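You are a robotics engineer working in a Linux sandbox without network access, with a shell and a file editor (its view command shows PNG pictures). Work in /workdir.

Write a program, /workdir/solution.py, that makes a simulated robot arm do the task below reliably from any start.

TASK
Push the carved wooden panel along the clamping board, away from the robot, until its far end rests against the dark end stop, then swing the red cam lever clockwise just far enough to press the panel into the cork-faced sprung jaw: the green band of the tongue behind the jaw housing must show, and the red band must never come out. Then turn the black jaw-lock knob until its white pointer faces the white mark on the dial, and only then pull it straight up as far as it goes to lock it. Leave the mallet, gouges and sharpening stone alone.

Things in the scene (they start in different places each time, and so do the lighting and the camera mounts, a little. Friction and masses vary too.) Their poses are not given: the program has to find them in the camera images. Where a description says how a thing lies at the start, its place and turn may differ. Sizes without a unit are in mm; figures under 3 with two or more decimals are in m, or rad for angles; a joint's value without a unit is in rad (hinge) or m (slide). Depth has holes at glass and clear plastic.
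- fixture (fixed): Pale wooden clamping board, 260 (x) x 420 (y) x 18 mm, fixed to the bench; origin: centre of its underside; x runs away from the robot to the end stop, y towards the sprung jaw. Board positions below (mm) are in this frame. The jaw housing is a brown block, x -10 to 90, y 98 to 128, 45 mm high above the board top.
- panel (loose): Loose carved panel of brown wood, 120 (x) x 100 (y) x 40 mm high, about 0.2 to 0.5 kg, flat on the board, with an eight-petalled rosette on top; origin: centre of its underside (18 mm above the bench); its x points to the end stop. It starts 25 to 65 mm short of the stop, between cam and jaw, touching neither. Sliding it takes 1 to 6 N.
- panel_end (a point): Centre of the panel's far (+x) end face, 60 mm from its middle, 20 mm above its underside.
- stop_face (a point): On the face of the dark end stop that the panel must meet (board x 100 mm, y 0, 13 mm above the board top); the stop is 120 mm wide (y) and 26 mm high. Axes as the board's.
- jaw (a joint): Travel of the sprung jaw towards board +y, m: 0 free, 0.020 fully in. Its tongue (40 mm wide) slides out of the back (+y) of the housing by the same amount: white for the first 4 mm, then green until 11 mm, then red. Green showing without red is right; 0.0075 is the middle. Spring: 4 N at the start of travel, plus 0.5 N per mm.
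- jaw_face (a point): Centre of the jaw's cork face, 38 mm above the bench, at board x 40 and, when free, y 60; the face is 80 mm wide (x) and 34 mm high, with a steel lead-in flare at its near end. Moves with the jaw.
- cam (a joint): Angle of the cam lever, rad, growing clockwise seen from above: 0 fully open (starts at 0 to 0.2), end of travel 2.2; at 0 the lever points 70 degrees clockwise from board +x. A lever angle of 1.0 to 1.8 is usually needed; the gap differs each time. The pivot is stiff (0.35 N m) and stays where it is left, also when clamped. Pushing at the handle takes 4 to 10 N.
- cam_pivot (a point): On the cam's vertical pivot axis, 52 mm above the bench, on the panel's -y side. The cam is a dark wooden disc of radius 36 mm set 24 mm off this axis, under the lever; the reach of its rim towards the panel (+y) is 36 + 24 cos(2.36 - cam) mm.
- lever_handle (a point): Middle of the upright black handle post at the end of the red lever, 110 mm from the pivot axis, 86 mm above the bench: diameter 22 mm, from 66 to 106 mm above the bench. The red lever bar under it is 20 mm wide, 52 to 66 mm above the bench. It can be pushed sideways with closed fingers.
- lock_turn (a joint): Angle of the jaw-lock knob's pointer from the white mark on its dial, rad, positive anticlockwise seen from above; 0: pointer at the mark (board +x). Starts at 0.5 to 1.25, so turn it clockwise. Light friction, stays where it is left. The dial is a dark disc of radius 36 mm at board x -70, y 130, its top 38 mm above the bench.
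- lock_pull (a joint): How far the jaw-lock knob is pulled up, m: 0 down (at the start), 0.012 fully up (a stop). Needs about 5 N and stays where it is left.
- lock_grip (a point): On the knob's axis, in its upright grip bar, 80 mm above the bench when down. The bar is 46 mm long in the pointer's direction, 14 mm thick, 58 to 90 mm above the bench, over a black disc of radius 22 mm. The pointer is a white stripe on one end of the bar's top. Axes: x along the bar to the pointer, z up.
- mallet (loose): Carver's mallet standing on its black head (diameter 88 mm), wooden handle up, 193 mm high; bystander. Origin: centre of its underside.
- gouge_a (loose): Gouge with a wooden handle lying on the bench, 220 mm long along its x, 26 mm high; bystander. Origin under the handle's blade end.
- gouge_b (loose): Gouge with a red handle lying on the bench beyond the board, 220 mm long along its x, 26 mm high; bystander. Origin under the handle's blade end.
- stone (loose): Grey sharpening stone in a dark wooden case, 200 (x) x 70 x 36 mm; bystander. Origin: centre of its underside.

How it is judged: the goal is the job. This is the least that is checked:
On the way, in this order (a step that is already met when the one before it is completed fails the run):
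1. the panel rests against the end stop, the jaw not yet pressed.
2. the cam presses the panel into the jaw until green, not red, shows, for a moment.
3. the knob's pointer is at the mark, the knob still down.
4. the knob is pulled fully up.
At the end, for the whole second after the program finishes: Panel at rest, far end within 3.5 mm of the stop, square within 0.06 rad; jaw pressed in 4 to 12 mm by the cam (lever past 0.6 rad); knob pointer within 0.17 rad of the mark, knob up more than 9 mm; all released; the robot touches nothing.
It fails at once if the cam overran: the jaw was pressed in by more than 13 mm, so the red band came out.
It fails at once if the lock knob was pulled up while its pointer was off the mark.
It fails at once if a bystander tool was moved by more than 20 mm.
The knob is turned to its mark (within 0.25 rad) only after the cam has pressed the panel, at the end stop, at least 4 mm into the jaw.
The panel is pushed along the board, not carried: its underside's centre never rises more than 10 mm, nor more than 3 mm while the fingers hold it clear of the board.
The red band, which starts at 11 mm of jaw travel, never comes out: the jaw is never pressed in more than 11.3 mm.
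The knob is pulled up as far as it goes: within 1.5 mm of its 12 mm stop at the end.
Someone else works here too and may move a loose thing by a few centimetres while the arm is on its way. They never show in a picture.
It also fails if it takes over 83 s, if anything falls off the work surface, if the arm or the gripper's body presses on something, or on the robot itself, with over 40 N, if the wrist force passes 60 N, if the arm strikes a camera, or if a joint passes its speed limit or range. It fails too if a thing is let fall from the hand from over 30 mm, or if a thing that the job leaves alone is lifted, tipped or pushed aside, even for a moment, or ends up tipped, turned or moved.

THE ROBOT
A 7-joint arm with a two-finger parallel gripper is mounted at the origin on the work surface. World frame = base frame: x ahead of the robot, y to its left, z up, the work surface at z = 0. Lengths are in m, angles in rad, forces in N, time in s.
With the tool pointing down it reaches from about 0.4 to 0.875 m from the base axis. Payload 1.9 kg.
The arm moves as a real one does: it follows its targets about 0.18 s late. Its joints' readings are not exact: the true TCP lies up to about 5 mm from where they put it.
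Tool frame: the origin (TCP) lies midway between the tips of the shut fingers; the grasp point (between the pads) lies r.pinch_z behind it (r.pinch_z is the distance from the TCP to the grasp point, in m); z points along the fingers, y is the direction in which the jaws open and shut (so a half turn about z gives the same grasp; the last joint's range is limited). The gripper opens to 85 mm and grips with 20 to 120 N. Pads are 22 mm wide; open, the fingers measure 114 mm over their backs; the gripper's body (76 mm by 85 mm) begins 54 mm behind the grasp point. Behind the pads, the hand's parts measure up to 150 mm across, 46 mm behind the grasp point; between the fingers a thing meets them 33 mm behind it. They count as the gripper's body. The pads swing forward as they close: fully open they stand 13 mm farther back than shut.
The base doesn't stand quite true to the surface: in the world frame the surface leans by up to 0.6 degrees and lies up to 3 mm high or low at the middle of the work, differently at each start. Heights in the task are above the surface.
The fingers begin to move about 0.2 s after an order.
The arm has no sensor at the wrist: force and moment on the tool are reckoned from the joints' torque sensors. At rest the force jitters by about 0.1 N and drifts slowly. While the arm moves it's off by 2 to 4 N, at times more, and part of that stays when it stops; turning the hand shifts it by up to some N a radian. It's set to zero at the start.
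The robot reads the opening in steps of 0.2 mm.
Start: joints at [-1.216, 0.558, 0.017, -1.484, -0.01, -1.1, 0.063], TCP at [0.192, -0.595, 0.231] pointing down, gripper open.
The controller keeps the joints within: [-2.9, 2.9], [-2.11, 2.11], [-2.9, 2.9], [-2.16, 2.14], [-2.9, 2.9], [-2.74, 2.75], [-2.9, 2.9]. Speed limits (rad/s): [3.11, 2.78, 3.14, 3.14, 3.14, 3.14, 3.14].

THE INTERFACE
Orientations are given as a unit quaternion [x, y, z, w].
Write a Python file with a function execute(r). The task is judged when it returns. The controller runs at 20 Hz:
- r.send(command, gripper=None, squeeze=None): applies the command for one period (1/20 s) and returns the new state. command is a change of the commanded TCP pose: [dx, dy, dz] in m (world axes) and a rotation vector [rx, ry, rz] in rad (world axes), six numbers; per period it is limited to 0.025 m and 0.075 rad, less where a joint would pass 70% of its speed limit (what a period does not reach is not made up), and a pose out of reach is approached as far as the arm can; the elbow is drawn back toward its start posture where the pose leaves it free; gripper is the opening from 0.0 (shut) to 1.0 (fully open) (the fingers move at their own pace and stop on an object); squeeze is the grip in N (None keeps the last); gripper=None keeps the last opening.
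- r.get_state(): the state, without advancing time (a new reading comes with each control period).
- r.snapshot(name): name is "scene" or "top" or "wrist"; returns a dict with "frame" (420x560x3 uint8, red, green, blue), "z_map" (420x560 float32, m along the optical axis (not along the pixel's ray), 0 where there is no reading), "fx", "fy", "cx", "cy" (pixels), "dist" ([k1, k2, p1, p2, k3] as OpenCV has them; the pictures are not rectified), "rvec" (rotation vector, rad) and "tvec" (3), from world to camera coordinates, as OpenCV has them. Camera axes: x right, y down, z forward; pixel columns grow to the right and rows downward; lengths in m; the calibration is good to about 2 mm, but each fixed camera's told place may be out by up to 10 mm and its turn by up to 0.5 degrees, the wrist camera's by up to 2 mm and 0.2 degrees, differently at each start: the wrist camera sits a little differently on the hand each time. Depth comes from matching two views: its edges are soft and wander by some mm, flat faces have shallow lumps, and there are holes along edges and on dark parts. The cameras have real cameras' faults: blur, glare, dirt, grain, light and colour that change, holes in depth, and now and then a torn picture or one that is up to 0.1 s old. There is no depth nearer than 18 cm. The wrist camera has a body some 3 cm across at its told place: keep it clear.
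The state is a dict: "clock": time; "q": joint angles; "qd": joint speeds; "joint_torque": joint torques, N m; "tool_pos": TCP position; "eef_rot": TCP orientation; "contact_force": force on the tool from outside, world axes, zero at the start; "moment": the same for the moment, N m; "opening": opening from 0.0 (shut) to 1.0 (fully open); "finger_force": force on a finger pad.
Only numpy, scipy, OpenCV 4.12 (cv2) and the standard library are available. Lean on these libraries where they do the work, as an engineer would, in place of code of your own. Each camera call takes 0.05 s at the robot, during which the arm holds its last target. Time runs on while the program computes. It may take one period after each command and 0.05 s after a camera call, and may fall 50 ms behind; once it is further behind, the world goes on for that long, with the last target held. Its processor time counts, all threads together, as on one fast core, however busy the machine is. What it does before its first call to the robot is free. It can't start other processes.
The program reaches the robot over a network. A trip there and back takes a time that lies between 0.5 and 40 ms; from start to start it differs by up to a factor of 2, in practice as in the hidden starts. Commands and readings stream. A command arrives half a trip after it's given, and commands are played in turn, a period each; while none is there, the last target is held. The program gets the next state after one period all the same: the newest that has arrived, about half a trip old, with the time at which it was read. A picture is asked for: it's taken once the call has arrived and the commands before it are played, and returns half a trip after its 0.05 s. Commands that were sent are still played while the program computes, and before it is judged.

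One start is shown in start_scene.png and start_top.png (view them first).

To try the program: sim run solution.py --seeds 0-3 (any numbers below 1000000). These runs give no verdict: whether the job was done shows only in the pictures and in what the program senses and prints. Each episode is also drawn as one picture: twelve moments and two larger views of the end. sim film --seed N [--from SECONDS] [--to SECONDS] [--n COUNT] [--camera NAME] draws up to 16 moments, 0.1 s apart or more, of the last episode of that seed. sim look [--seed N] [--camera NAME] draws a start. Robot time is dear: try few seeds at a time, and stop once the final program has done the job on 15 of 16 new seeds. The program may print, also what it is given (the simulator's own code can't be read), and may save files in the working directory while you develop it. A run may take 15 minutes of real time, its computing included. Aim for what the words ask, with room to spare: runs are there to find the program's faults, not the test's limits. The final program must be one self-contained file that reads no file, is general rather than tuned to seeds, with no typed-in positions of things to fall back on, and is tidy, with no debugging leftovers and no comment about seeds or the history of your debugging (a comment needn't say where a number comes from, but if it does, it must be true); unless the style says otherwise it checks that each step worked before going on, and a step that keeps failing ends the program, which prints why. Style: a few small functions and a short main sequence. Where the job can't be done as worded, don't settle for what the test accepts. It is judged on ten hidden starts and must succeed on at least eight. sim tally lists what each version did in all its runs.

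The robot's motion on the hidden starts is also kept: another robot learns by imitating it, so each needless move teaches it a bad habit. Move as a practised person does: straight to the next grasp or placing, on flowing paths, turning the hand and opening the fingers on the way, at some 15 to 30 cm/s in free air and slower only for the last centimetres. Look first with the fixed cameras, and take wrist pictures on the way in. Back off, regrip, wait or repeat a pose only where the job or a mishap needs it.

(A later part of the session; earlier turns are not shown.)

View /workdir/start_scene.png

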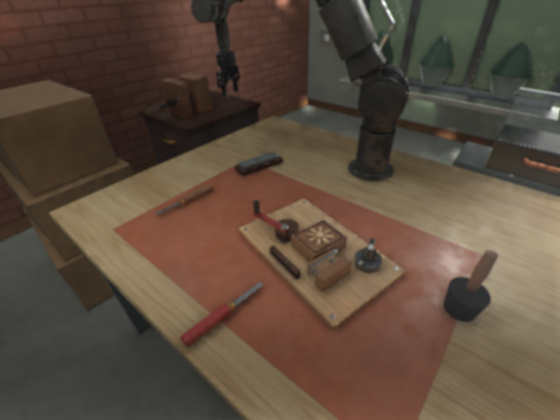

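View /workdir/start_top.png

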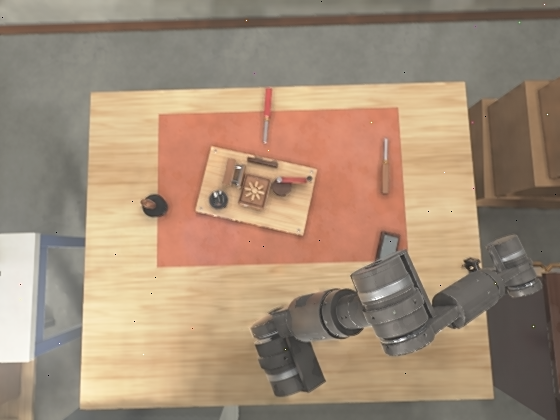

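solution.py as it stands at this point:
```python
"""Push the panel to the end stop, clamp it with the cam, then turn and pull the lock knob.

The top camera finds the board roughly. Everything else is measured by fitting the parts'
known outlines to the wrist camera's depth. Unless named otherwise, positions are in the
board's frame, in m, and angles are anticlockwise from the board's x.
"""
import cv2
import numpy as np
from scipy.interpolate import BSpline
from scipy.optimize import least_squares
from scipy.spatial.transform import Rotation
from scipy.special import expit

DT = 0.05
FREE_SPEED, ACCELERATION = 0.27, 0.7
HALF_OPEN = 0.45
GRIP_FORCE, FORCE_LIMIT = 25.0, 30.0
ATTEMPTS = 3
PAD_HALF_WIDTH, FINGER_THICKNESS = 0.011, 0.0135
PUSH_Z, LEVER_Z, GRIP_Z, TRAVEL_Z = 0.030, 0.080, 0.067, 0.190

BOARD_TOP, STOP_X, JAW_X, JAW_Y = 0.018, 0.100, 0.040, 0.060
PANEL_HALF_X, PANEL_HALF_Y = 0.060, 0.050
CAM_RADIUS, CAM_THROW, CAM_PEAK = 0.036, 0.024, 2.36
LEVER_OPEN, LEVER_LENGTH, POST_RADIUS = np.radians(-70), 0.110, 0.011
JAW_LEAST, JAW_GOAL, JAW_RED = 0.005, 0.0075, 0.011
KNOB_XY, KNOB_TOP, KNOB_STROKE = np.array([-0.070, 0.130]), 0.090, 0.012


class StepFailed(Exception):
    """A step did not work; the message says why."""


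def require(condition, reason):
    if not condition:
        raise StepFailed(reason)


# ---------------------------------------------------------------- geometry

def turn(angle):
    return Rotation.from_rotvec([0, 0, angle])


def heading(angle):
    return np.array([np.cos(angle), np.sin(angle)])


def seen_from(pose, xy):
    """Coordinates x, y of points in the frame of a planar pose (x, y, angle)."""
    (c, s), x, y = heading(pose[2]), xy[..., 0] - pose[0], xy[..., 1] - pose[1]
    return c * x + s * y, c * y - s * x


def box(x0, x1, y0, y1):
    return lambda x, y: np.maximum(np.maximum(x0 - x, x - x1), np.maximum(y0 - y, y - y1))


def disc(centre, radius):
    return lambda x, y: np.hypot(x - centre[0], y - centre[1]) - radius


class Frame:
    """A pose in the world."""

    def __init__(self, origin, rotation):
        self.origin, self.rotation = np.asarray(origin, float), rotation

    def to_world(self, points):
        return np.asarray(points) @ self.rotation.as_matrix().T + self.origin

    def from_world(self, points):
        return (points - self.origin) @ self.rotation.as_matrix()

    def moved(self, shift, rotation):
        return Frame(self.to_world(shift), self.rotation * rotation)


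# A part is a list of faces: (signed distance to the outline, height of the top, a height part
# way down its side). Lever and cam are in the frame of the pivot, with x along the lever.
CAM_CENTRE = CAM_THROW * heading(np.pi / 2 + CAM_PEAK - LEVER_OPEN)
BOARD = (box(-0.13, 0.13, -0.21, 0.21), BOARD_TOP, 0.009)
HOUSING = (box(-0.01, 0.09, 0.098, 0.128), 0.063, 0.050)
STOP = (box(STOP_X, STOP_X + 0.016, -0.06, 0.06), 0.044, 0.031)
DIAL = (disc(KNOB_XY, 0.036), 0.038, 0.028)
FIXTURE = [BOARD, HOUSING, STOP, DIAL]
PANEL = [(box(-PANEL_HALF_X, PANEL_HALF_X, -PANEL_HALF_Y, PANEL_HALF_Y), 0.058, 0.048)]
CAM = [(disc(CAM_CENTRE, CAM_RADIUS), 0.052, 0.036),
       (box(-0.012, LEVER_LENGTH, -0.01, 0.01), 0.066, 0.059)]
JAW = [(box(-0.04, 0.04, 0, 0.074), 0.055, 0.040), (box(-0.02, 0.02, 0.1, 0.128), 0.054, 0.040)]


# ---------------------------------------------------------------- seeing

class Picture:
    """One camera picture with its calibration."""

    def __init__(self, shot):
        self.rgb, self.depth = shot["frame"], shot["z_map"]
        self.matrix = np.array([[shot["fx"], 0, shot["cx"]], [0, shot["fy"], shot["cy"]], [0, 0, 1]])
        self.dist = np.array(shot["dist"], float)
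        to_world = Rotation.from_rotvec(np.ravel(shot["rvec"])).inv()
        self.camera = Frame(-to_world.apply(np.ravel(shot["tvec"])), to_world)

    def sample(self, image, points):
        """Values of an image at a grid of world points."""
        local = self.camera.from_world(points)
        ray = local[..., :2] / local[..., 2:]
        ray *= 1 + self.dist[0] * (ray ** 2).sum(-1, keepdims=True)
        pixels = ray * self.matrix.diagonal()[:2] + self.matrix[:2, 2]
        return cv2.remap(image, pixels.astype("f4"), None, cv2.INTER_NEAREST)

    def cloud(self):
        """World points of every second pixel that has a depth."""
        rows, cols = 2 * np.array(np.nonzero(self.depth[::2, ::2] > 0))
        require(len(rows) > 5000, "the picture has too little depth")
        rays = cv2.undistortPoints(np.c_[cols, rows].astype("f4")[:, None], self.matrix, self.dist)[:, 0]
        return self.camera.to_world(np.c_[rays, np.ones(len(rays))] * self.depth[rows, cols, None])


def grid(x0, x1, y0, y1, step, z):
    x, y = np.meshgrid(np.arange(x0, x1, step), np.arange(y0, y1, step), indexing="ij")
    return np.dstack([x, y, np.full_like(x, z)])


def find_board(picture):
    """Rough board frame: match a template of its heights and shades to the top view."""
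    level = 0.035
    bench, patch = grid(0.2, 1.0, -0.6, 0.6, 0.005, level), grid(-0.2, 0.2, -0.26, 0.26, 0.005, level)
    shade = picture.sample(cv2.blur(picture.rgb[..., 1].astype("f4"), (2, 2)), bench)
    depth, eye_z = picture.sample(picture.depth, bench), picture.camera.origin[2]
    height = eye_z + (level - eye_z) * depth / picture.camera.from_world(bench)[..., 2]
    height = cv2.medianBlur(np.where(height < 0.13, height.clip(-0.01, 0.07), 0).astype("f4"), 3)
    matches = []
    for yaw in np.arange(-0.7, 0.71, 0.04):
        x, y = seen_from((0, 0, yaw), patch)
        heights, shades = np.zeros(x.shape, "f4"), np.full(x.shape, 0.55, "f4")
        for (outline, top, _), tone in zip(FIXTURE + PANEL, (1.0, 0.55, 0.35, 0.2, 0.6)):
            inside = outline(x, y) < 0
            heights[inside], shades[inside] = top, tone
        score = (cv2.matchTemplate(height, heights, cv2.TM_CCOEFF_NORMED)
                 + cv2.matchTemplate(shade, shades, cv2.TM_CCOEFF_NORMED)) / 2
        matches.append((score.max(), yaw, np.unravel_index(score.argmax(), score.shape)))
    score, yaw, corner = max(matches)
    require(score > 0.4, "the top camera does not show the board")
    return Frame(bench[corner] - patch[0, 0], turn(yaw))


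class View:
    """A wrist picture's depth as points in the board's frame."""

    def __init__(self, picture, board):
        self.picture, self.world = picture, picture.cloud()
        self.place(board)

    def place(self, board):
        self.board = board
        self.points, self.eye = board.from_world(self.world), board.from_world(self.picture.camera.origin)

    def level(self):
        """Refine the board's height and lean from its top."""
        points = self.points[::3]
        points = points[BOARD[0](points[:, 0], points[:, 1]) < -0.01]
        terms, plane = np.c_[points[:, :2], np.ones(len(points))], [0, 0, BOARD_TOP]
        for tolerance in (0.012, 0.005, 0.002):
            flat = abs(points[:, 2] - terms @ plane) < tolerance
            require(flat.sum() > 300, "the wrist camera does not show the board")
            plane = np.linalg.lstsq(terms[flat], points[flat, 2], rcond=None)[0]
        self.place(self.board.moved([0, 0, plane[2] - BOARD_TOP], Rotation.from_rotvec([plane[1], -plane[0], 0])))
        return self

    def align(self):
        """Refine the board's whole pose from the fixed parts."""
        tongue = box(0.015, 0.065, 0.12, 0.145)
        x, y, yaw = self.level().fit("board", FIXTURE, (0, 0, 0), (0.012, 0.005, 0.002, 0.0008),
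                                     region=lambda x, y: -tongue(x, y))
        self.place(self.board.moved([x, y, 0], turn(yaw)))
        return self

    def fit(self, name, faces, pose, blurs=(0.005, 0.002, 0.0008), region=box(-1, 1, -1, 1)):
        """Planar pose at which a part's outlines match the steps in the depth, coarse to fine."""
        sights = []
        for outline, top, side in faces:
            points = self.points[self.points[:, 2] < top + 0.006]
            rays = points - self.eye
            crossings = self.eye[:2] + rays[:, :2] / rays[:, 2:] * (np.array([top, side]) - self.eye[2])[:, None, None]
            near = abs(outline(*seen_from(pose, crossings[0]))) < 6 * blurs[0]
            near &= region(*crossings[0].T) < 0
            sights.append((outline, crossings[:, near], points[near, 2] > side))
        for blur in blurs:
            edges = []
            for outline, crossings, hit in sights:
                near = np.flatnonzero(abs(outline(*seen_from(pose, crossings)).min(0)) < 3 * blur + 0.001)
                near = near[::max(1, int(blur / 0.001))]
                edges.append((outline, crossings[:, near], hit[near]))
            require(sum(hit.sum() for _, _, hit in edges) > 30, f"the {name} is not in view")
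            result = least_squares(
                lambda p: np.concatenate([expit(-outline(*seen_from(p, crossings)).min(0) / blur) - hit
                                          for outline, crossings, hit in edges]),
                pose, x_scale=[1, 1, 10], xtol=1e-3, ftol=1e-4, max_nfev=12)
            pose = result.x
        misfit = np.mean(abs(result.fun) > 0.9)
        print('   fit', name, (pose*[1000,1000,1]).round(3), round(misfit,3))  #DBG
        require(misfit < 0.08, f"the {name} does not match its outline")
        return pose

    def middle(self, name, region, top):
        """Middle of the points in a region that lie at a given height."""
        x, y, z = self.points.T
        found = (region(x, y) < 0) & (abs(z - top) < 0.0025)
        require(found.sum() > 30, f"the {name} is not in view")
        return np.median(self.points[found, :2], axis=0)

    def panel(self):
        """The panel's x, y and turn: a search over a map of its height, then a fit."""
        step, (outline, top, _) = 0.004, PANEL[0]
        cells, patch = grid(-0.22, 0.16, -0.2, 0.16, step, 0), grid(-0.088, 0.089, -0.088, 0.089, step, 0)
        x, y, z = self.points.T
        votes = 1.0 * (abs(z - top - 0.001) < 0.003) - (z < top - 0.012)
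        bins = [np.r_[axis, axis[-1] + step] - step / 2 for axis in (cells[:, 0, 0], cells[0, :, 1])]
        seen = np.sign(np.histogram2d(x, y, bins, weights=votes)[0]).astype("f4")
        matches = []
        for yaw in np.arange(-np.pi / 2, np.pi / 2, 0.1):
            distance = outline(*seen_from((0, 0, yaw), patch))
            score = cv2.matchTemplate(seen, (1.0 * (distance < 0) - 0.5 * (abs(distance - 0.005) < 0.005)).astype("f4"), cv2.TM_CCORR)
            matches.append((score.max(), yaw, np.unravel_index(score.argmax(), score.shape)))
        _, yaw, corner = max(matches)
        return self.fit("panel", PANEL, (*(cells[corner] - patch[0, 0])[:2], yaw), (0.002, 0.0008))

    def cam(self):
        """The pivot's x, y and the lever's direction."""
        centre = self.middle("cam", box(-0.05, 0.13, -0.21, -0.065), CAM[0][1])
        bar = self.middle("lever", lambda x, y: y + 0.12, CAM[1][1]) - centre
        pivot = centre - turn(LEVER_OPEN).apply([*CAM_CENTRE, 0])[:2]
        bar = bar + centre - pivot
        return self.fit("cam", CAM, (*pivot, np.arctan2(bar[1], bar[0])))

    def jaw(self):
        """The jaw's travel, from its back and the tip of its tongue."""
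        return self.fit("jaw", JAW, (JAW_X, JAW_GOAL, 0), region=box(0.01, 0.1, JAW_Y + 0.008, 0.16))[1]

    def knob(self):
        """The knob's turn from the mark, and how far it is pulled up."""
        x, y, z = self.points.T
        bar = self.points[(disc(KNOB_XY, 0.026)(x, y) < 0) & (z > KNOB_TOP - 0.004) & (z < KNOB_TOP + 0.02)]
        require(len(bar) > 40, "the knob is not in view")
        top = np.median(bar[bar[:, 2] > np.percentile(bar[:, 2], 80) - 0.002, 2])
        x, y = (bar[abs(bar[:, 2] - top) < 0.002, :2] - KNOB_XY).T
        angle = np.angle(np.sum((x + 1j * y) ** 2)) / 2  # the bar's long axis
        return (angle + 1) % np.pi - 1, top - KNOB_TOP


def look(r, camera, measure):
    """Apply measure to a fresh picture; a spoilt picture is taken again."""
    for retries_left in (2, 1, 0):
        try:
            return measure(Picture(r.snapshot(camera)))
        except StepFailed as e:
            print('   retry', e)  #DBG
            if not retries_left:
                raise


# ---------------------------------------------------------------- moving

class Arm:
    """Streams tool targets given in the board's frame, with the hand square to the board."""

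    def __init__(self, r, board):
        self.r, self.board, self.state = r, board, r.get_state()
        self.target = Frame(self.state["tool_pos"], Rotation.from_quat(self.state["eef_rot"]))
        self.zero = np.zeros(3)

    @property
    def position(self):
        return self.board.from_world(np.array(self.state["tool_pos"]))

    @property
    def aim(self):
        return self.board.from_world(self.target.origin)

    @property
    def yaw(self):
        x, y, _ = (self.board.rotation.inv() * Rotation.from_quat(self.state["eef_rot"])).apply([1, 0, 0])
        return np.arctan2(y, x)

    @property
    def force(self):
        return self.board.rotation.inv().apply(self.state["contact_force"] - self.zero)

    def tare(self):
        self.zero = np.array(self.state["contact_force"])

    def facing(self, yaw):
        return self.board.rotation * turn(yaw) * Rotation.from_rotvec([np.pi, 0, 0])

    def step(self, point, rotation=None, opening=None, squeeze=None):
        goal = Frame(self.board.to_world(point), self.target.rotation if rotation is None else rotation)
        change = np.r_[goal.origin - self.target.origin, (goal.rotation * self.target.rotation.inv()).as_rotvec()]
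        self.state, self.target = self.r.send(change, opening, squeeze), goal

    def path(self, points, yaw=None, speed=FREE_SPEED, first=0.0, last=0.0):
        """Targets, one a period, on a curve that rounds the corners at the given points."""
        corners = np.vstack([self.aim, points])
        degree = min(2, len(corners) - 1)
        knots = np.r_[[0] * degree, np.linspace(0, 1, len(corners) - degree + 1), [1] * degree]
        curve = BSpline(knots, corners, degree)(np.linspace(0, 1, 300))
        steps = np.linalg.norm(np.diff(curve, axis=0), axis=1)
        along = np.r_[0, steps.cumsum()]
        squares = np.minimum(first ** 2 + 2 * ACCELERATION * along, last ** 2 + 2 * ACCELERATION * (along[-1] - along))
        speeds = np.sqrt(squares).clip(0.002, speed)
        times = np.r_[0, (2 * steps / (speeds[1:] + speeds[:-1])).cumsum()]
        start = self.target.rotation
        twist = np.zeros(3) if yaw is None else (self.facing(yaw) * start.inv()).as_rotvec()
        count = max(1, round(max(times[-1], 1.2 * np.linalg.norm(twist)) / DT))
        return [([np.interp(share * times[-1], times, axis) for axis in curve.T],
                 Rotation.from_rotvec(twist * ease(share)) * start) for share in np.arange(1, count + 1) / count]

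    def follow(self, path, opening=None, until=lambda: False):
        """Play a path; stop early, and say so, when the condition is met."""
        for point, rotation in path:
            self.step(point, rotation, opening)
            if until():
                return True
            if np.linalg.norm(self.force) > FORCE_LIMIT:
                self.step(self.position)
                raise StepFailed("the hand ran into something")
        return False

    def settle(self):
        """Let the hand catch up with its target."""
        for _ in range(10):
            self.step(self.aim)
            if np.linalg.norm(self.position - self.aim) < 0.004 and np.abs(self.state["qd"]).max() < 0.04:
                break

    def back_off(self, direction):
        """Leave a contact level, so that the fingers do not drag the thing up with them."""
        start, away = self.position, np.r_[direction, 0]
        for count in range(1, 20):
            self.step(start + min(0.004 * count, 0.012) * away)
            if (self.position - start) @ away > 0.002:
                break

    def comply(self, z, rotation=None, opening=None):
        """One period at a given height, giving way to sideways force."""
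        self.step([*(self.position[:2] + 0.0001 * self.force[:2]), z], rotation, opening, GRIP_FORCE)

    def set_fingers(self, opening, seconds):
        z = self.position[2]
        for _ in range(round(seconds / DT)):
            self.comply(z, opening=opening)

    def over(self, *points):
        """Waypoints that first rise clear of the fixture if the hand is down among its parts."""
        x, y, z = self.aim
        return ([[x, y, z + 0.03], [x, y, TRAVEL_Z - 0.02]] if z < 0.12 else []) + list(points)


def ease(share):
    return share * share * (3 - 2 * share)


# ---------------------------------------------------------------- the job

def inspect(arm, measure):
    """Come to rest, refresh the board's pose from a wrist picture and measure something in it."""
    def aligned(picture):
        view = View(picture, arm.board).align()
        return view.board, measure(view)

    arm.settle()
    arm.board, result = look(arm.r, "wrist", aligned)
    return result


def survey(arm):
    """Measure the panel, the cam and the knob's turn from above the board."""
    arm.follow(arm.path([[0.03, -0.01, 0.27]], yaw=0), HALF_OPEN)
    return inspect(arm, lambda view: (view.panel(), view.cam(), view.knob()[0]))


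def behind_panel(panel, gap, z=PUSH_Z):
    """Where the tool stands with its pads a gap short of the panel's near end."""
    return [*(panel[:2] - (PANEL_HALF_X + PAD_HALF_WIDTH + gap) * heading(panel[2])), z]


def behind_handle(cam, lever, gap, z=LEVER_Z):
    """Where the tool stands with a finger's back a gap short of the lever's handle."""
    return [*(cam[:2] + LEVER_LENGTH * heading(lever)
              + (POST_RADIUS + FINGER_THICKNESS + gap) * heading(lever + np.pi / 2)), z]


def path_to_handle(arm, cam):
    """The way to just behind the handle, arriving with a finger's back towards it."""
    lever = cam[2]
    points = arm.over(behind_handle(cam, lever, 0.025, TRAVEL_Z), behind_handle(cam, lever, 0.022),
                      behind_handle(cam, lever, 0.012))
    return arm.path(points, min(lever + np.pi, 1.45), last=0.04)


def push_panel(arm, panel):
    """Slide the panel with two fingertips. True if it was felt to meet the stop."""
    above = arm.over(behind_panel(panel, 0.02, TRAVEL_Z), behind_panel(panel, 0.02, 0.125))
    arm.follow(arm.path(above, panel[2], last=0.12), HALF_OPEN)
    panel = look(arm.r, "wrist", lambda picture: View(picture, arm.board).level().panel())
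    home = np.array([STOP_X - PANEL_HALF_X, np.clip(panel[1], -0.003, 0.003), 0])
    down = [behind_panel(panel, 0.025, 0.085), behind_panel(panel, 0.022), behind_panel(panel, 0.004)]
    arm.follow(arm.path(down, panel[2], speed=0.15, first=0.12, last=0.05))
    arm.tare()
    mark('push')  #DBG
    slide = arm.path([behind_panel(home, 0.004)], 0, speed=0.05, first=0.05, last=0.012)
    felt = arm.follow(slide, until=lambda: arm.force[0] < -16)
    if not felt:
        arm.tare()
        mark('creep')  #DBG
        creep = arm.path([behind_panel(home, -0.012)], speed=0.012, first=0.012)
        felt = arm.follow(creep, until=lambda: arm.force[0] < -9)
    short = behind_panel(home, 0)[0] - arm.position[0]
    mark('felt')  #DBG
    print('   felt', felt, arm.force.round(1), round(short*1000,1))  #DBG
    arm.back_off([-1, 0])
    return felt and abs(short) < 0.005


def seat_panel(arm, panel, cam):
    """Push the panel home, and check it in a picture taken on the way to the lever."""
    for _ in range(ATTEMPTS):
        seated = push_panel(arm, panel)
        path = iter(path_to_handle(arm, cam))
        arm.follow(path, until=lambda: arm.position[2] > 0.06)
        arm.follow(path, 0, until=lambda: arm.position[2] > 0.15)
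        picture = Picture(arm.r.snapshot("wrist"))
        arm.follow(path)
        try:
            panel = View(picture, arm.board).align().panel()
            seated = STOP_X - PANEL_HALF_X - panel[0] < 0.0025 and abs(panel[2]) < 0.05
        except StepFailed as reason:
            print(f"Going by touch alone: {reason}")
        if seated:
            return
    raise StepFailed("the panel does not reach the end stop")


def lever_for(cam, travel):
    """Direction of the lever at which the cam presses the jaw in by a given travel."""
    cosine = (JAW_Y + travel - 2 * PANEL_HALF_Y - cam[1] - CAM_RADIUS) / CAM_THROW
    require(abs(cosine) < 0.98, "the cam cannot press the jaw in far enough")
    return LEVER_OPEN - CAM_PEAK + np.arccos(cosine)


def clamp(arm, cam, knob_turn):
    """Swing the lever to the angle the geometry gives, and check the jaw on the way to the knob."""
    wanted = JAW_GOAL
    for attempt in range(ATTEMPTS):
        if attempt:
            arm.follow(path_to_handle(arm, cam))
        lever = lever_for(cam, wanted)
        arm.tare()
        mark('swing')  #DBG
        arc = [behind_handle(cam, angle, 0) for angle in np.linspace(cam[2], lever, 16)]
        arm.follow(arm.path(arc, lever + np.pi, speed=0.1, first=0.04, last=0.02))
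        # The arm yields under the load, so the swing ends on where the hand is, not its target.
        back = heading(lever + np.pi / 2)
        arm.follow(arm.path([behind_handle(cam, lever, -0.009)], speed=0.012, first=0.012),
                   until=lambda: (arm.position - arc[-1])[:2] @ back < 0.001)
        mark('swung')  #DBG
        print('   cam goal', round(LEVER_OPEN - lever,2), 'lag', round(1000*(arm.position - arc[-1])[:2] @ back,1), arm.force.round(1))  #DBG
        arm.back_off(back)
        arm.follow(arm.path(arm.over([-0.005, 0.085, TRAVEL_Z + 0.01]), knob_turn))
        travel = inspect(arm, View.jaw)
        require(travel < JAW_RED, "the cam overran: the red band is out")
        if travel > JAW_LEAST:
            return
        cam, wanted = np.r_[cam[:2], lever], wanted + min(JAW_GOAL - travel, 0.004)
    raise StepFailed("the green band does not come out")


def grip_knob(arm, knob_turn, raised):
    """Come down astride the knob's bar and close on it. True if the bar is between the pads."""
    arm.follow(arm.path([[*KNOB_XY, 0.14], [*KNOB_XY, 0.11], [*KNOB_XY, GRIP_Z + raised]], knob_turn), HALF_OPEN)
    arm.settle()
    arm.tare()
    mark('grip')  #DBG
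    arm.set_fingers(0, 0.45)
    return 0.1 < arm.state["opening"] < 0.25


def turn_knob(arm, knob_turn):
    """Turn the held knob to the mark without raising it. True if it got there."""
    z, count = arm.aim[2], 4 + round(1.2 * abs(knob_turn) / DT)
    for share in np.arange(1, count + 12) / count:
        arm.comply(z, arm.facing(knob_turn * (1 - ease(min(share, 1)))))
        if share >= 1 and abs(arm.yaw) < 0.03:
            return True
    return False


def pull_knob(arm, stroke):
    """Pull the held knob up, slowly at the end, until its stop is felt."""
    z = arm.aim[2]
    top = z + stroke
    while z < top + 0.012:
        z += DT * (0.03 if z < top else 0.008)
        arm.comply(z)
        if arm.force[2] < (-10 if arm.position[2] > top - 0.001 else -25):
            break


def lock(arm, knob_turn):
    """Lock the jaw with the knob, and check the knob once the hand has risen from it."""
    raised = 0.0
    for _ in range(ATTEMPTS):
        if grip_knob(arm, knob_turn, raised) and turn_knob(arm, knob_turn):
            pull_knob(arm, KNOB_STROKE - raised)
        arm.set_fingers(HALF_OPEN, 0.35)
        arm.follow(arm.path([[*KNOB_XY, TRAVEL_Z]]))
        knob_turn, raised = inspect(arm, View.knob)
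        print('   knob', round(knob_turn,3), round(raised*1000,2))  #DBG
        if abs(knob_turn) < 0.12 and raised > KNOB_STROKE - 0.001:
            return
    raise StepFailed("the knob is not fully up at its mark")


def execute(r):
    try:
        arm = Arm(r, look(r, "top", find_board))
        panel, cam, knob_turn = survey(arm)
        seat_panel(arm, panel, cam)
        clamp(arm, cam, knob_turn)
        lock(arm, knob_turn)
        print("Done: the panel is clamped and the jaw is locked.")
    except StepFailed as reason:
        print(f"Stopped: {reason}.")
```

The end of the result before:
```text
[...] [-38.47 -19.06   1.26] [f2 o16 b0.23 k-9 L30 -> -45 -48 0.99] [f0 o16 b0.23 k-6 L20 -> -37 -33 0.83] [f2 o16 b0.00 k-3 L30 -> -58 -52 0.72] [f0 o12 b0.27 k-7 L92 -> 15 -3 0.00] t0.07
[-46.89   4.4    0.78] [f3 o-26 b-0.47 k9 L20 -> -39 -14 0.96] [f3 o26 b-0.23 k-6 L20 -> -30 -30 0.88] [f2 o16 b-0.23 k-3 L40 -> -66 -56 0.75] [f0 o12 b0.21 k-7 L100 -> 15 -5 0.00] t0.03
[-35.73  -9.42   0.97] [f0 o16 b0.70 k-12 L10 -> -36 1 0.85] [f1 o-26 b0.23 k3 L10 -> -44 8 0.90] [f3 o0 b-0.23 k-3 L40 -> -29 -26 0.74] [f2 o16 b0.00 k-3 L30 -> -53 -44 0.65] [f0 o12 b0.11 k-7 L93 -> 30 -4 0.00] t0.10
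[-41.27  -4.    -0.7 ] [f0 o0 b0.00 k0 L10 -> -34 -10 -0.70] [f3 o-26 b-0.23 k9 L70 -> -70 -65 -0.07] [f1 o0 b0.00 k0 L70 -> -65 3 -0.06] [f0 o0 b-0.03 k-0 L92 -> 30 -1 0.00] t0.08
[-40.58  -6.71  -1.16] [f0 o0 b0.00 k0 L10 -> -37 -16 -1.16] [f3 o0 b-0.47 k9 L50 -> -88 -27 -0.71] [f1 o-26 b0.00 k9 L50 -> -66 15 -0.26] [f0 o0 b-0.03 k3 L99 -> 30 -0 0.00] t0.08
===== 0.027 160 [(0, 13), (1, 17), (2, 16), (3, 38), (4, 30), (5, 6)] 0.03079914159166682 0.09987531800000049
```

```bash
cd /workdir; python3 - <<'E'
s=open('solution.py').read()
s=s.replace("        seat_panel(arm, panel, cam)\n","        return trial(arm, panel)\n")+'''
def trial(arm,panel):
    yaw=(panel[2]+np.pi/2+np.pi/2)%np.pi-np.pi/2
    c=panel[:2]
    arm.follow(arm.path([[*c,.15],[*c,.062]],yaw),1.0); arm.settle(); arm.tare(); m0=arm.state['moment'][2]
    mark('press'); z=arm.aim[2]
    for i in range(80):
        z-=.0005; arm.step([*c,z])
        if arm.force[2]>8: break
    print('contact',arm.position[2],z)
    def st(xy,y):
        nonlocal z
        z+=np.clip(.00003*(arm.force[2]-20),-.0003,.001); arm.step([*xy,z],arm.facing(y))
        return [*arm.force,arm.state['moment'][2]-m0]
    for i in range(8): st(c,yaw)
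    mark('drag'); to=np.array([-.055,-.008]); d=np.array([-.02,0])
    print('drag F',np.round([st(c+d*ease(min(1,i/16)),yaw) for i in range(22)][8::3],2))
    mark('twist'); tw=-np.sign(panel[2])*.5
    print('twist F',np.round([st(c+d,yaw+tw*ease(min(1,i/24))) for i in range(30)][8::3],2))
    mark('up')
    arm.follow(arm.path([[*(c+d),.2]])); p=inspect(arm,View.panel); print('moved',((p-panel)*[1e3,1e3,1]).round(2),'wanted',d*1e3,tw)
'''
open('dev/f.py','w').write(s+open('dev/wrap.txt').read())
E
sim run dev/f.py --seeds 9,10,19,41 | grep -v -e printed -e drawn -e "fit "
```

```text
seed 9: ran (12.95 s, 0.06 s of it while the program computed)
  peaks (forces smoothed over 0.04 s; joint_speed as a share of its limit): {'wrist_N': 54.71, 'joint_speed': 0.22}
    contact 0.04472612077119922 0.042500000000000066
    drag F [[-3.07  0.24  9.   -0.09]
     [ 4.37  8.99 58.01  0.03]
     [ 9.31  2.39 29.5   0.29]
     [ 2.44 -0.2   9.67  0.11]
     [ 2.61 -0.45  8.04  0.16]]
    twist F [[ 5.87  0.45 21.29  0.31]
     [13.16 -0.31 49.91  0.58]
     [ 7.04 -2.19 28.55  0.42]
     [ 3.01 -2.71 11.53  0.17]
     [ 2.19 -3.32 10.9   0.21]
     [ 2.64 -4.69 21.46  0.44]
     [ 3.83 -5.83 25.4   0.39]
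     [ 3.09 -5.66 20.55  0.4 ]]
    moved [-22.     0.57  -0.44] wanted [-20.   0.] -0.5
       log 6539
seed 10: ran (12.71 s, 0.07 s of it while the program computed)
  peaks (forces smoothed over 0.04 s; joint_speed as a share of its limit): {'wrist_N': 51.52, 'joint_speed': 0.22}
    contact 0.045328240837949355 0.04250000000000028
    drag F [[-2.3  -2.03  3.04 -0.15]
     [ 8.87 -0.97 54.9  -0.22]
     [12.41 -1.72 37.53 -0.14]
     [ 4.04 -0.98 12.87  0.01]
     [ 2.64  0.3   7.25 -0.03]]
    twist F [[ 1.92  0.24 37.55 -0.32]
     [ 1.35 -1.28 38.81 -0.42]
     [ 1.68  0.73  7.74 -0.09]
     [-0.06  0.34  6.01 -0.2 ]
     [-0.01  0.5  19.15 -0.22]
     [-0.13  0.31 29.47 -0.38]
     [-0.78  0.4  22.18 -0.55]
     [-0.01  1.01 22.24 -0.41]]
    moved [-15.78   2.51   0.54] wanted [-20.   0.] 0.5
       log 9392
seed 19: ran (13.25 s, 0.05 s of it while the program computed)
  peaks (forces smoothed over 0.04 s; joint_speed as a share of its limit): {'wrist_N': 34.11, 'joint_speed': 0.22}
    contact 0.044547071728484315 0.04199999999999998
    drag F [[ 7.48  1.75 30.73  0.23]
     [ 7.07  1.76 24.75 -0.01]
     [ 5.02  1.21 17.09 -0.08]
     [ 4.07  0.79 16.   -0.  ]
     [ 5.19  1.26 18.52 -0.03]]
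    twist F [[-0.73  0.43 -0.8   0.03]
     [ 3.65  3.75 30.78  0.19]
     [ 1.28  1.13 33.33  0.27]
     [ 1.79  1.01 20.6   0.18]
     [ 2.44  0.16 12.28  0.02]
     [ 0.79  1.22 16.38  0.15]
     [-0.37 -0.35 24.61  0.28]
     [ 0.29 -0.74 23.54  0.31]]
    moved [-24.95  -3.02  -0.45] wanted [-20.   0.] -0.5
       log 5436
seed 41: ran (13.08 s, 0.07 s of it while the program computed)
  peaks (forces smoothed over 0.04 s; joint_speed as a share of its limit): {'wrist_N': 36.54, 'joint_speed': 0.22}
    contact 0.04312949633529976 0.040500000000000064
    drag F [[ 8.23  2.38 29.14 -0.03]
     [ 9.59  0.3  22.38 -0.06]
     [ 5.04 -0.33 16.09  0.05]
     [ 5.46  0.37 17.49  0.01]
     [ 8.02  1.13 20.25 -0.06]]
    twist F [[ 1.08  0.2  -1.2  -0.06]
     [ 0.18  2.5  12.95  0.24]
     [ 0.18 -0.2  29.91  0.36]
     [ 0.63  0.45 25.33  0.25]
     [-1.91  5.72 20.27  0.33]
     [ 0.25  4.45 14.08  0.19]
     [-2.23  4.3  18.89  0.28]
     [-1.61  4.97 22.06  0.3 ]]
    moved [-19.99  -4.31  -0.3 ] wanted [-20.   0.] -0.5
       log 3597
4 run
```

```bash
cd /workdir; for t in 6539 3597; do python3 - $t <<'E'
import sys,pickle,numpy as np
np.set_printoptions(suppress=True,linewidth=200)
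L=pickle.load(open('dev/L%s.pkl'%sys.argv[1],'rb')); I=dict(L['m']); M={i:n for n,i in L['m']}
for i in range(I['drag']-20,I['up']+8):
    s=L['s'][i]; print('%.2f z %.2f aim %.2f'%(s['clock'],s['pos'][2]*1e3,s['aim'][2]*1e3),s['F'].round(1),(s['pos'][:2]*1e3).round(1),'%.3f %.3f'%(s['yaw'],s['opening']),M.get(i,''))
E
done
```

```text
6.53 z 50.00 aim 48.00 [ 0.7 -1.   0.3] [-39.9 -19.6] -0.458 0.999 
6.58 z 49.48 aim 47.50 [0.3 0.1 0.1] [-39.9 -19.6] -0.458 0.999 
6.62 z 48.97 aim 47.00 [0.  0.2 0.6] [-40.  -19.6] -0.458 0.999 
6.67 z 48.45 aim 46.50 [ 0.5 -0.2  0.6] [-40.  -19.6] -0.458 0.999 
6.72 z 47.94 aim 46.00 [-0.2 -0.6 -0.2] [-40.1 -19.6] -0.458 0.999 
6.78 z 47.42 aim 45.50 [-0.6 -0.3  0.1] [-40.1 -19.6] -0.458 0.999 
6.83 z 46.91 aim 45.00 [-0.5 -0.5  0.3] [-40.2 -19.6] -0.458 0.999 
6.88 z 46.40 aim 44.50 [-0.8 -1.   0.6] [-40.2 -19.6] -0.458 0.999 
6.92 z 45.89 aim 44.00 [-0.3 -1.2  0.6] [-40.3 -19.6] -0.458 0.999 
6.97 z 45.38 aim 43.50 [-0.7 -1.   0.9] [-40.3 -19.6] -0.458 0.999 
7.03 z 44.87 aim 43.00 [-2.  -0.6  1.8] [-40.4 -19.6] -0.458 0.999 
7.08 z 44.73 aim 42.50 [-5.7  1.7 18.8] [-40.  -19.7] -0.459 0.999 
7.12 z 44.69 aim 42.46 [-5.9  2.3 24.8] [-39.7 -19.9] -0.458 1.001 
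7.17 z 44.64 aim 42.61 [-7.9  3.8 34.6] [-39.6 -20. ] -0.458 1.001 
7.22 z 44.61 aim 43.05 [-8.8  4.2 38.5] [-39.6 -20. ] -0.458 1.001 
7.28 z 44.62 aim 43.60 [-8.6  4.2 36.7] [-39.6 -20. ] -0.458 1.001 
7.33 z 44.65 aim 44.10 [-7.9  3.4 31.8] [-39.6 -20. ] -0.458 1.001 
7.38 z 44.68 aim 44.46 [-7.2  2.3 26.7] [-39.6 -20. ] -0.458 1.001 
7.42 z 44.72 aim 44.66 [-4.7  1.3 17.3] [-39.5 -20. ] -0.458 1.001 
7.47 z 44.77 aim 44.58 [-4.6  0.6 13. ] [-39.4 -20. ] -0.459 0.999 
7.53 z 44.81 aim 44.37 [-3.6  0.3  9.6] [-39.4 -20. ] -0.459 0.999 drag
7.58 z 44.87 aim 44.07 [-2.  -0.8  4.8] [-39.3 -20. ] -0.458 0.999 
7.62 z 44.92 aim 43.77 [-0.9 -1.1  1. ] [-39.1 -20. ] -0.458 0.999 
7.67 z 44.96 aim 43.47 [-0.1 -0.5  0.2] [-39.  -19.8] -0.458 0.999 
7.72 z 44.88 aim 43.17 [-1.  -0.1  6.7] [-39.  -19.8] -0.458 0.999 
7.78 z 44.84 aim 42.87 [-2.2  1.4 11.6] [-39.  -19.8] -0.458 0.999 
7.83 z 44.87 aim 42.62 [-3.2  0.9 10.2] [-38.8 -19.9] -0.458 0.999 
7.88 z 44.91 aim 42.32 [-3.7  0.6  9.5] [-38.2 -20.1] -0.458 0.999 
7.92 z 44.95 aim 42.02 [-3.1  0.2  9. ] [-37.5 -20.4] -0.458 0.999 
7.97 z 44.86 aim 41.72 [-0.5  4.1 22.2] [-37.3 -20.5] -0.458 0.999 
8.03 z 44.66 aim 41.79 [ 1.8  7.4 46.3] [-37.3 -20.6] -0.456 1.001 
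8.07 z 44.58 aim 42.58 [ 4.4  9.  58. ] [-37.4 -20.6] -0.455 1.001 
8.12 z 44.67 aim 43.58 [ 8.5  8.2 50.9] [-37.5 -20.6] -0.453 0.999 
8.18 z 44.83 aim 44.50 [ 9.9  4.8 39.5] [-37.9 -20.6] -0.452 0.999 
8.22 z 44.92 aim 45.09 [ 9.3  2.4 29.5] [-40.1 -20.7] -0.452 0.999 
8.28 z 44.97 aim 45.37 [ 6.9  0.1 21.1] [-43.  -20.8] -0.454 0.999 
8.32 z 45.03 aim 45.40 [ 2.9 -0.7 13.6] [-45.8 -20.9] -0.455 0.999 
8.38 z 45.08 aim 45.21 [ 2.4 -0.2  9.7] [-48.  -20.8] -0.456 0.999 
8.43 z 45.10 aim 44.91 [1.9 0.  6. ] [-49.5 -20.7] -0.456 0.999 
8.47 z 45.09 aim 44.61 [ 2.4 -0.8  6.6] [-50.3 -20.6] -0.456 0.999 
8.53 z 45.07 aim 44.31 [ 2.6 -0.4  8. ] [-50.6 -20.6] -0.456 0.999 
8.57 z 45.08 aim 44.01 [ 2.6 -0.1  7.7] [-50.7 -20.6] -0.456 0.999 
8.62 z 45.08 aim 43.71 [2.  0.1 8.3] [-50.8 -20.6] -0.456 0.999 twist
8.68 z 45.07 aim 43.41 [1.6 0.6 9.4] [-50.8 -20.6] -0.457 0.999 
8.72 z 45.08 aim 43.11 [1.4 0.6 9.8] [-50.8 -20.6] -0.457 0.999 
8.78 z 45.10 aim 42.81 [ 1.8 -0.2  8.8] [-50.7 -20.6] -0.458 0.999 
8.82 z 45.15 aim 42.51 [ 2.1 -0.4  6.5] [-50.7 -20.7] -0.459 0.999 
8.88 z 45.22 aim 42.21 [ 2.5 -0.7  3.4] [-50.7 -20.6] -0.465 0.999 
8.93 z 45.29 aim 41.91 [ 1.3 -1.2  0.9] [-51.1 -20.5] -0.476 0.999 
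8.97 z 45.19 aim 41.61 [ 4.  -1.   6.9] [-51.6 -20.4] -0.489 0.999 
9.03 z 45.04 aim 41.31 [ 5.9  0.4 21.3] [-52.1 -20.6] -0.505 0.999 
9.07 z 44.92 aim 41.35 [ 9.7 -0.2 35. ] [-52.4 -20.9] -0.523 0.999 
9.12 z 44.82 aim 41.80 [12.2 -0.9 43.3] [-53.  -21.2] -0.545 1.001 
9.18 z 44.75 aim 42.50 [13.2 -0.3 49.9] [-53.8 -21.4] -0.569 1.001 
9.22 z 44.84 aim 43.40 [11.1 -4.3 41.4] [-53.8 -21.8] -0.596 1.001 
9.28 z 44.91 aim 44.04 [ 8.8 -3.9 36.1] [-53.8 -22. ] -0.625 1.001 
9.32 z 44.99 aim 44.52 [ 7.  -2.2 28.5] [-54.3 -22.1] -0.656 1.001 
9.38 z 45.04 aim 44.78 [ 4.7 -3.2 21.3] [-55.7 -21.7] -0.687 1.001 
9.43 z 45.08 aim 44.82 [ 4.2 -3.  15.7] [-56.8 -21.3] -0.718 0.999 
9.47 z 45.10 aim 44.69 [ 3.  -2.7 11.5] [-57.7 -20.9] -0.749 0.999 
9.53 z 45.11 aim 44.43 [ 1.3 -3.1  8.3] [-58.2 -20.7] -0.779 0.999 
9.57 z 45.09 aim 44.13 [ 1.3 -2.2  8.8] [-58.5 -20.6] -0.807 0.999 
9.62 z 45.07 aim 43.83 [ 2.2 -3.3 10.9] [-58.5 -20.7] -0.834 0.999 
9.68 z 45.04 aim 43.56 [ 1.4 -2.8 15.1] [-58.3 -20.9] -0.859 0.999 
9.72 z 45.01 aim 43.41 [ 2.3 -3.7 17.5] [-58.1 -21.3] -0.881 0.999 
9.78 z 44.99 aim 43.34 [ 2.6 -4.7 21.5] [-57.8 -21.6] -0.901 1.001 
9.82 z 44.97 aim 43.38 [ 2.4 -3.3 25.4] [-57.6 -21.9] -0.918 1.001 
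9.88 z 44.96 aim 43.54 [ 4.3 -7.6 25.1] [-57.3 -22.3] -0.930 1.001 
9.93 z 44.97 aim 43.70 [ 3.8 -5.8 25.4] [-57.1 -22.5] -0.940 1.001 
9.97 z 44.98 aim 43.86 [ 4.2 -6.  22.8] [-57.1 -22.5] -0.946 1.001 
10.03 z 45.00 aim 43.94 [ 2.9 -5.1 20.8] [-57.3 -22.3] -0.950 1.001 
10.07 z 45.00 aim 43.97 [ 3.1 -5.7 20.5] [-57.4 -22.2] -0.952 1.001 
10.12 z 45.01 aim 44.96 [ 2.9 -5.5 20.6] [-57.5 -22.1] -0.953 1.001 up
10.18 z 45.00 aim 47.72 [ 3.4 -5.2 20.3] [-57.6 -22. ] -0.954 1.001 
10.22 z 45.01 aim 52.27 [ 3.8 -3.5 18.2] [-57.8 -21.8] -0.954 0.999 
10.28 z 44.99 aim 58.59 [ 3.3 -1.9 11.2] [-58.8 -21.3] -0.955 0.999 
10.32 z 45.34 aim 66.70 [ 1.  -1.6 -1. ] [-60.8 -20.4] -0.957 0.999 
10.38 z 47.49 aim 76.59 [ 0.3 -2.  -1.5] [-62.5 -19.5] -0.960 0.999 
10.43 z 52.39 aim 88.26 [-0.2 -0.9 -0.9] [-62.6 -18.6] -0.963 0.999 
10.47 z 59.91 aim 101.56 [-0.7 -1.6 -1.1] [-61.9 -18. ] -0.966 0.999 
6.64 z 48.49 aim 46.00 [ 0.6 -0.3 -0.7] [-34.   -6.4] -0.647 0.999 
6.69 z 47.99 aim 45.50 [ 0.2 -1.  -0.8] [-34.   -6.4] -0.647 0.999 
6.74 z 47.49 aim 45.00 [-0.3 -1.  -0.9] [-34.   -6.4] -0.647 0.999 
6.79 z 46.99 aim 44.50 [ 0.1 -0.8 -0.9] [-34.   -6.4] -0.647 0.999 
6.84 z 46.49 aim 44.00 [ 0.6  0.  -0.9] [-34.   -6.4] -0.647 0.999 
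6.89 z 45.99 aim 43.50 [ 0.5 -0.3 -1. ] [-34.   -6.4] -0.647 0.999 
6.94 z 45.49 aim 43.00 [-0.2  0.3 -0.8] [-34.   -6.4] -0.647 0.999 
6.99 z 44.99 aim 42.50 [-0.2 -0.1 -1.2] [-34.   -6.4] -0.647 0.999 
7.04 z 44.49 aim 42.00 [-0.8  0.4 -0.7] [-34.   -6.4] -0.647 0.999 
7.09 z 43.99 aim 41.50 [-1.1  0.6 -0.7] [-34.   -6.4] -0.647 0.999 
7.14 z 43.49 aim 41.00 [-0.8  0.7 -0.8] [-34.   -6.4] -0.647 0.999 
7.19 z 43.13 aim 40.50 [-3.   2.5 14.3] [-34.   -6.4] -0.647 0.999 
7.24 z 43.06 aim 40.33 [-2.9  4.1 26.5] [-34.   -6.4] -0.647 0.999 
7.29 z 43.05 aim 40.52 [-4.9  4.5 28.8] [-33.9  -6.4] -0.647 0.999 
7.34 z 43.03 aim 40.79 [-5.6  5.  34.4] [-33.9  -6.4] -0.647 1.001 
7.39 z 43.01 aim 41.22 [-5.7  5.2 36.7] [-33.9  -6.4] -0.647 1.001 
7.44 z 43.02 aim 41.72 [-5.4  4.7 34.7] [-33.9  -6.4] -0.647 1.001 
7.49 z 43.03 aim 42.16 [-4.4  4.3 32.6] [-33.9  -6.4] -0.647 1.001 
7.54 z 43.04 aim 42.54 [-3.   3.9 30.5] [-34.   -6.4] -0.647 0.999 
7.59 z 43.05 aim 42.86 [-1.8  3.8 28.3] [-34.   -6.4] -0.647 0.999 
7.64 z 43.06 aim 43.11 [-0.6  3.3 26.2] [-34.   -6.4] -0.647 0.999 drag
7.69 z 43.07 aim 43.29 [ 0.7  2.9 24.6] [-34.   -6.4] -0.647 0.999 
7.74 z 43.08 aim 43.43 [ 2.1  2.6 22.6] [-34.   -6.4] -0.647 0.999 
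7.79 z 43.09 aim 43.51 [ 3.4  2.3 20.5] [-34.   -6.4] -0.647 0.999 
7.84 z 43.10 aim 43.52 [ 4.7  2.  18.3] [-34.   -6.4] -0.647 0.999 
7.89 z 43.10 aim 43.47 [ 3.5  1.8 17.8] [-34.   -6.4] -0.647 0.999 
7.94 z 43.10 aim 43.41 [ 3.9  2.3 19.1] [-34.   -6.4] -0.647 0.999 
7.99 z 43.02 aim 43.38 [ 6.6  4.5 34.2] [-34.   -6.4] -0.647 0.999 
8.04 z 43.05 aim 43.81 [ 8.2  2.4 29.1] [-34.2  -6.5] -0.646 0.999 
8.09 z 43.06 aim 44.08 [ 9.4  2.3 28.3] [-35.3  -6.7] -0.645 0.999 
8.14 z 43.07 aim 44.33 [ 9.3  1.5 25.4] [-37.1  -6.8] -0.645 0.999 
8.19 z 43.10 aim 44.49 [ 9.6  0.3 22.4] [-39.2  -6.9] -0.646 0.999 
8.24 z 43.12 aim 44.56 [ 7.6 -0.3 19.4] [-41.5  -6.9] -0.646 0.999 
8.29 z 43.14 aim 44.54 [ 6.6 -0.8 17.5] [-43.7  -6.9] -0.646 0.999 
8.34 z 43.15 aim 44.47 [ 5.  -0.3 16.1] [-45.7  -6.8] -0.646 0.999 
8.39 z 43.16 aim 44.35 [ 4.3 -0.3 15.1] [-47.5  -6.8] -0.646 0.999 
8.44 z 43.17 aim 44.20 [ 4.1 -0.5 15.3] [-49.   -6.8] -0.647 0.999 
8.49 z 43.17 aim 44.06 [ 5.5  0.4 17.5] [-50.1  -6.8] -0.647 0.999 
8.54 z 43.16 aim 43.99 [ 6.3  0.6 16.8] [-50.9  -6.8] -0.646 0.999 
8.59 z 43.15 aim 43.89 [ 7.7  1.  18.7] [-51.2  -6.8] -0.646 0.999 
8.64 z 43.15 aim 43.85 [ 8.   1.1 20.3] [-51.2  -6.8] -0.646 0.999 
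8.69 z 43.14 aim 43.86 [ 8.   1.3 21.3] [-51.2  -6.8] -0.646 0.999 
8.74 z 43.15 aim 43.90 [ 8.   1.3 21.1] [-51.2  -6.8] -0.646 0.999 twist
8.79 z 43.15 aim 43.93 [ 8.1  1.2 20.7] [-51.2  -6.8] -0.646 0.999 
8.84 z 43.15 aim 43.95 [ 8.4  1.1 19.6] [-51.2  -6.8] -0.646 0.999 
8.89 z 43.16 aim 43.94 [ 7.6  1.  18.3] [-51.3  -6.8] -0.647 0.999 
8.94 z 43.18 aim 43.89 [ 7.2  0.9 15.7] [-51.5  -6.8] -0.648 0.999 
8.99 z 43.21 aim 43.76 [ 4.8  0.3 11.5] [-51.8  -6.8] -0.652 0.999 
9.04 z 43.26 aim 43.50 [2.4 0.1 3.8] [-52.1  -6.7] -0.662 0.999 
9.09 z 43.39 aim 43.20 [ 2.   0.2 -0.1] [-52.6  -6.6] -0.676 0.999 
9.14 z 43.63 aim 42.90 [ 1.1  0.2 -1.2] [-53.   -6.5] -0.694 0.999 
9.19 z 43.83 aim 42.60 [ 0.2  0.9 -0.2] [-53.8  -6.5] -0.714 0.999 
9.24 z 43.64 aim 42.30 [-0.4  0.1 -1.8] [-55.1  -6.5] -0.736 0.999 
9.29 z 43.21 aim 42.00 [ 0.2  2.5 12.9] [-56.2  -6.4] -0.760 0.999 
9.34 z 43.10 aim 41.79 [ 1.3  1.6 32.6] [-56.8  -6.6] -0.785 1.001 
9.39 z 43.13 aim 42.17 [ 1.1  0.6 27.5] [-56.9  -6.8] -0.813 0.999 
9.44 z 43.11 aim 42.40 [ 0.2 -0.2 29.9] [-57.   -6.9] -0.842 1.001 
9.49 z 43.11 aim 42.69 [ 0.7  0.6 31.4] [-57.1  -7. ] -0.872 1.001 
9.54 z 43.12 aim 43.04 [ 0.8  1.4 28.4] [-57.1  -7.1] -0.903 0.999 
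9.59 z 43.14 aim 43.29 [ 0.6  0.4 25.3] [-57.3  -7. ] -0.934 0.999 
9.64 z 43.14 aim 43.45 [-1.3  7.4 26.8] [-57.7  -6.5] -0.963 0.999 
9.69 z 43.16 aim 43.65 [-3.8  6.8 25.5] [-58.3  -5.7] -0.992 0.999 
9.74 z 43.24 aim 43.82 [-1.9  5.7 20.3] [-58.5  -5.5] -1.019 0.999 
9.79 z 43.29 aim 43.82 [-0.7  4.6 16.7] [-58.5  -5.6] -1.044 0.999 
9.84 z 43.32 aim 43.73 [-0.8  4.2 14.6] [-58.6  -5.7] -1.068 0.999 
9.89 z 43.35 aim 43.57 [ 0.2  4.5 14.1] [-58.7  -5.8] -1.088 0.999 
9.94 z 43.35 aim 43.39 [-1.   4.6 14.7] [-58.8  -5.9] -1.106 0.999 
9.99 z 43.34 aim 43.23 [-1.   4.2 17.3] [-58.8  -5.9] -1.119 0.999 
10.04 z 43.32 aim 43.15 [-2.2  4.3 18.9] [-58.8  -5.9] -1.129 0.999 
10.09 z 43.30 aim 43.11 [-2.6  4.5 21.1] [-58.8  -5.8] -1.135 0.999 
10.14 z 43.30 aim 43.15 [-2.2  4.7 21.5] [-58.8  -5.8] -1.139 0.999 
10.19 z 43.30 aim 43.19 [-1.6  5.  22.1] [-58.8  -5.8] -1.142 0.999 
10.24 z 43.30 aim 44.19 [-1.2  4.9 22.2] [-58.8  -5.8] -1.144 0.999 up
10.29 z 43.30 aim 46.97 [-1.1  5.3 21.8] [-58.8  -5.8] -1.146 0.999 
10.34 z 43.30 aim 51.54 [-1.2  5.2 22.2] [-58.8  -5.8] -1.148 0.999 
10.39 z 43.32 aim 57.90 [ 2.4  5.5 21. ] [-58.8  -5.8] -1.150 0.999 
10.44 z 43.65 aim 66.06 [0.9 0.2 0.1] [-59.7  -5.7] -1.154 0.999 
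10.49 z 45.33 aim 76.01 [-0.2 -0.1 -1. ] [-62.   -5.1] -1.156 0.999 
10.54 z 49.36 aim 87.74 [-0.9  0.2 -2. ] [-63.1  -5.2] -1.155 0.999 
10.59 z 56.34 aim 101.11 [ 0.  -0.9 -2. ] [-62.   -5.1] -1.153 0.999
```

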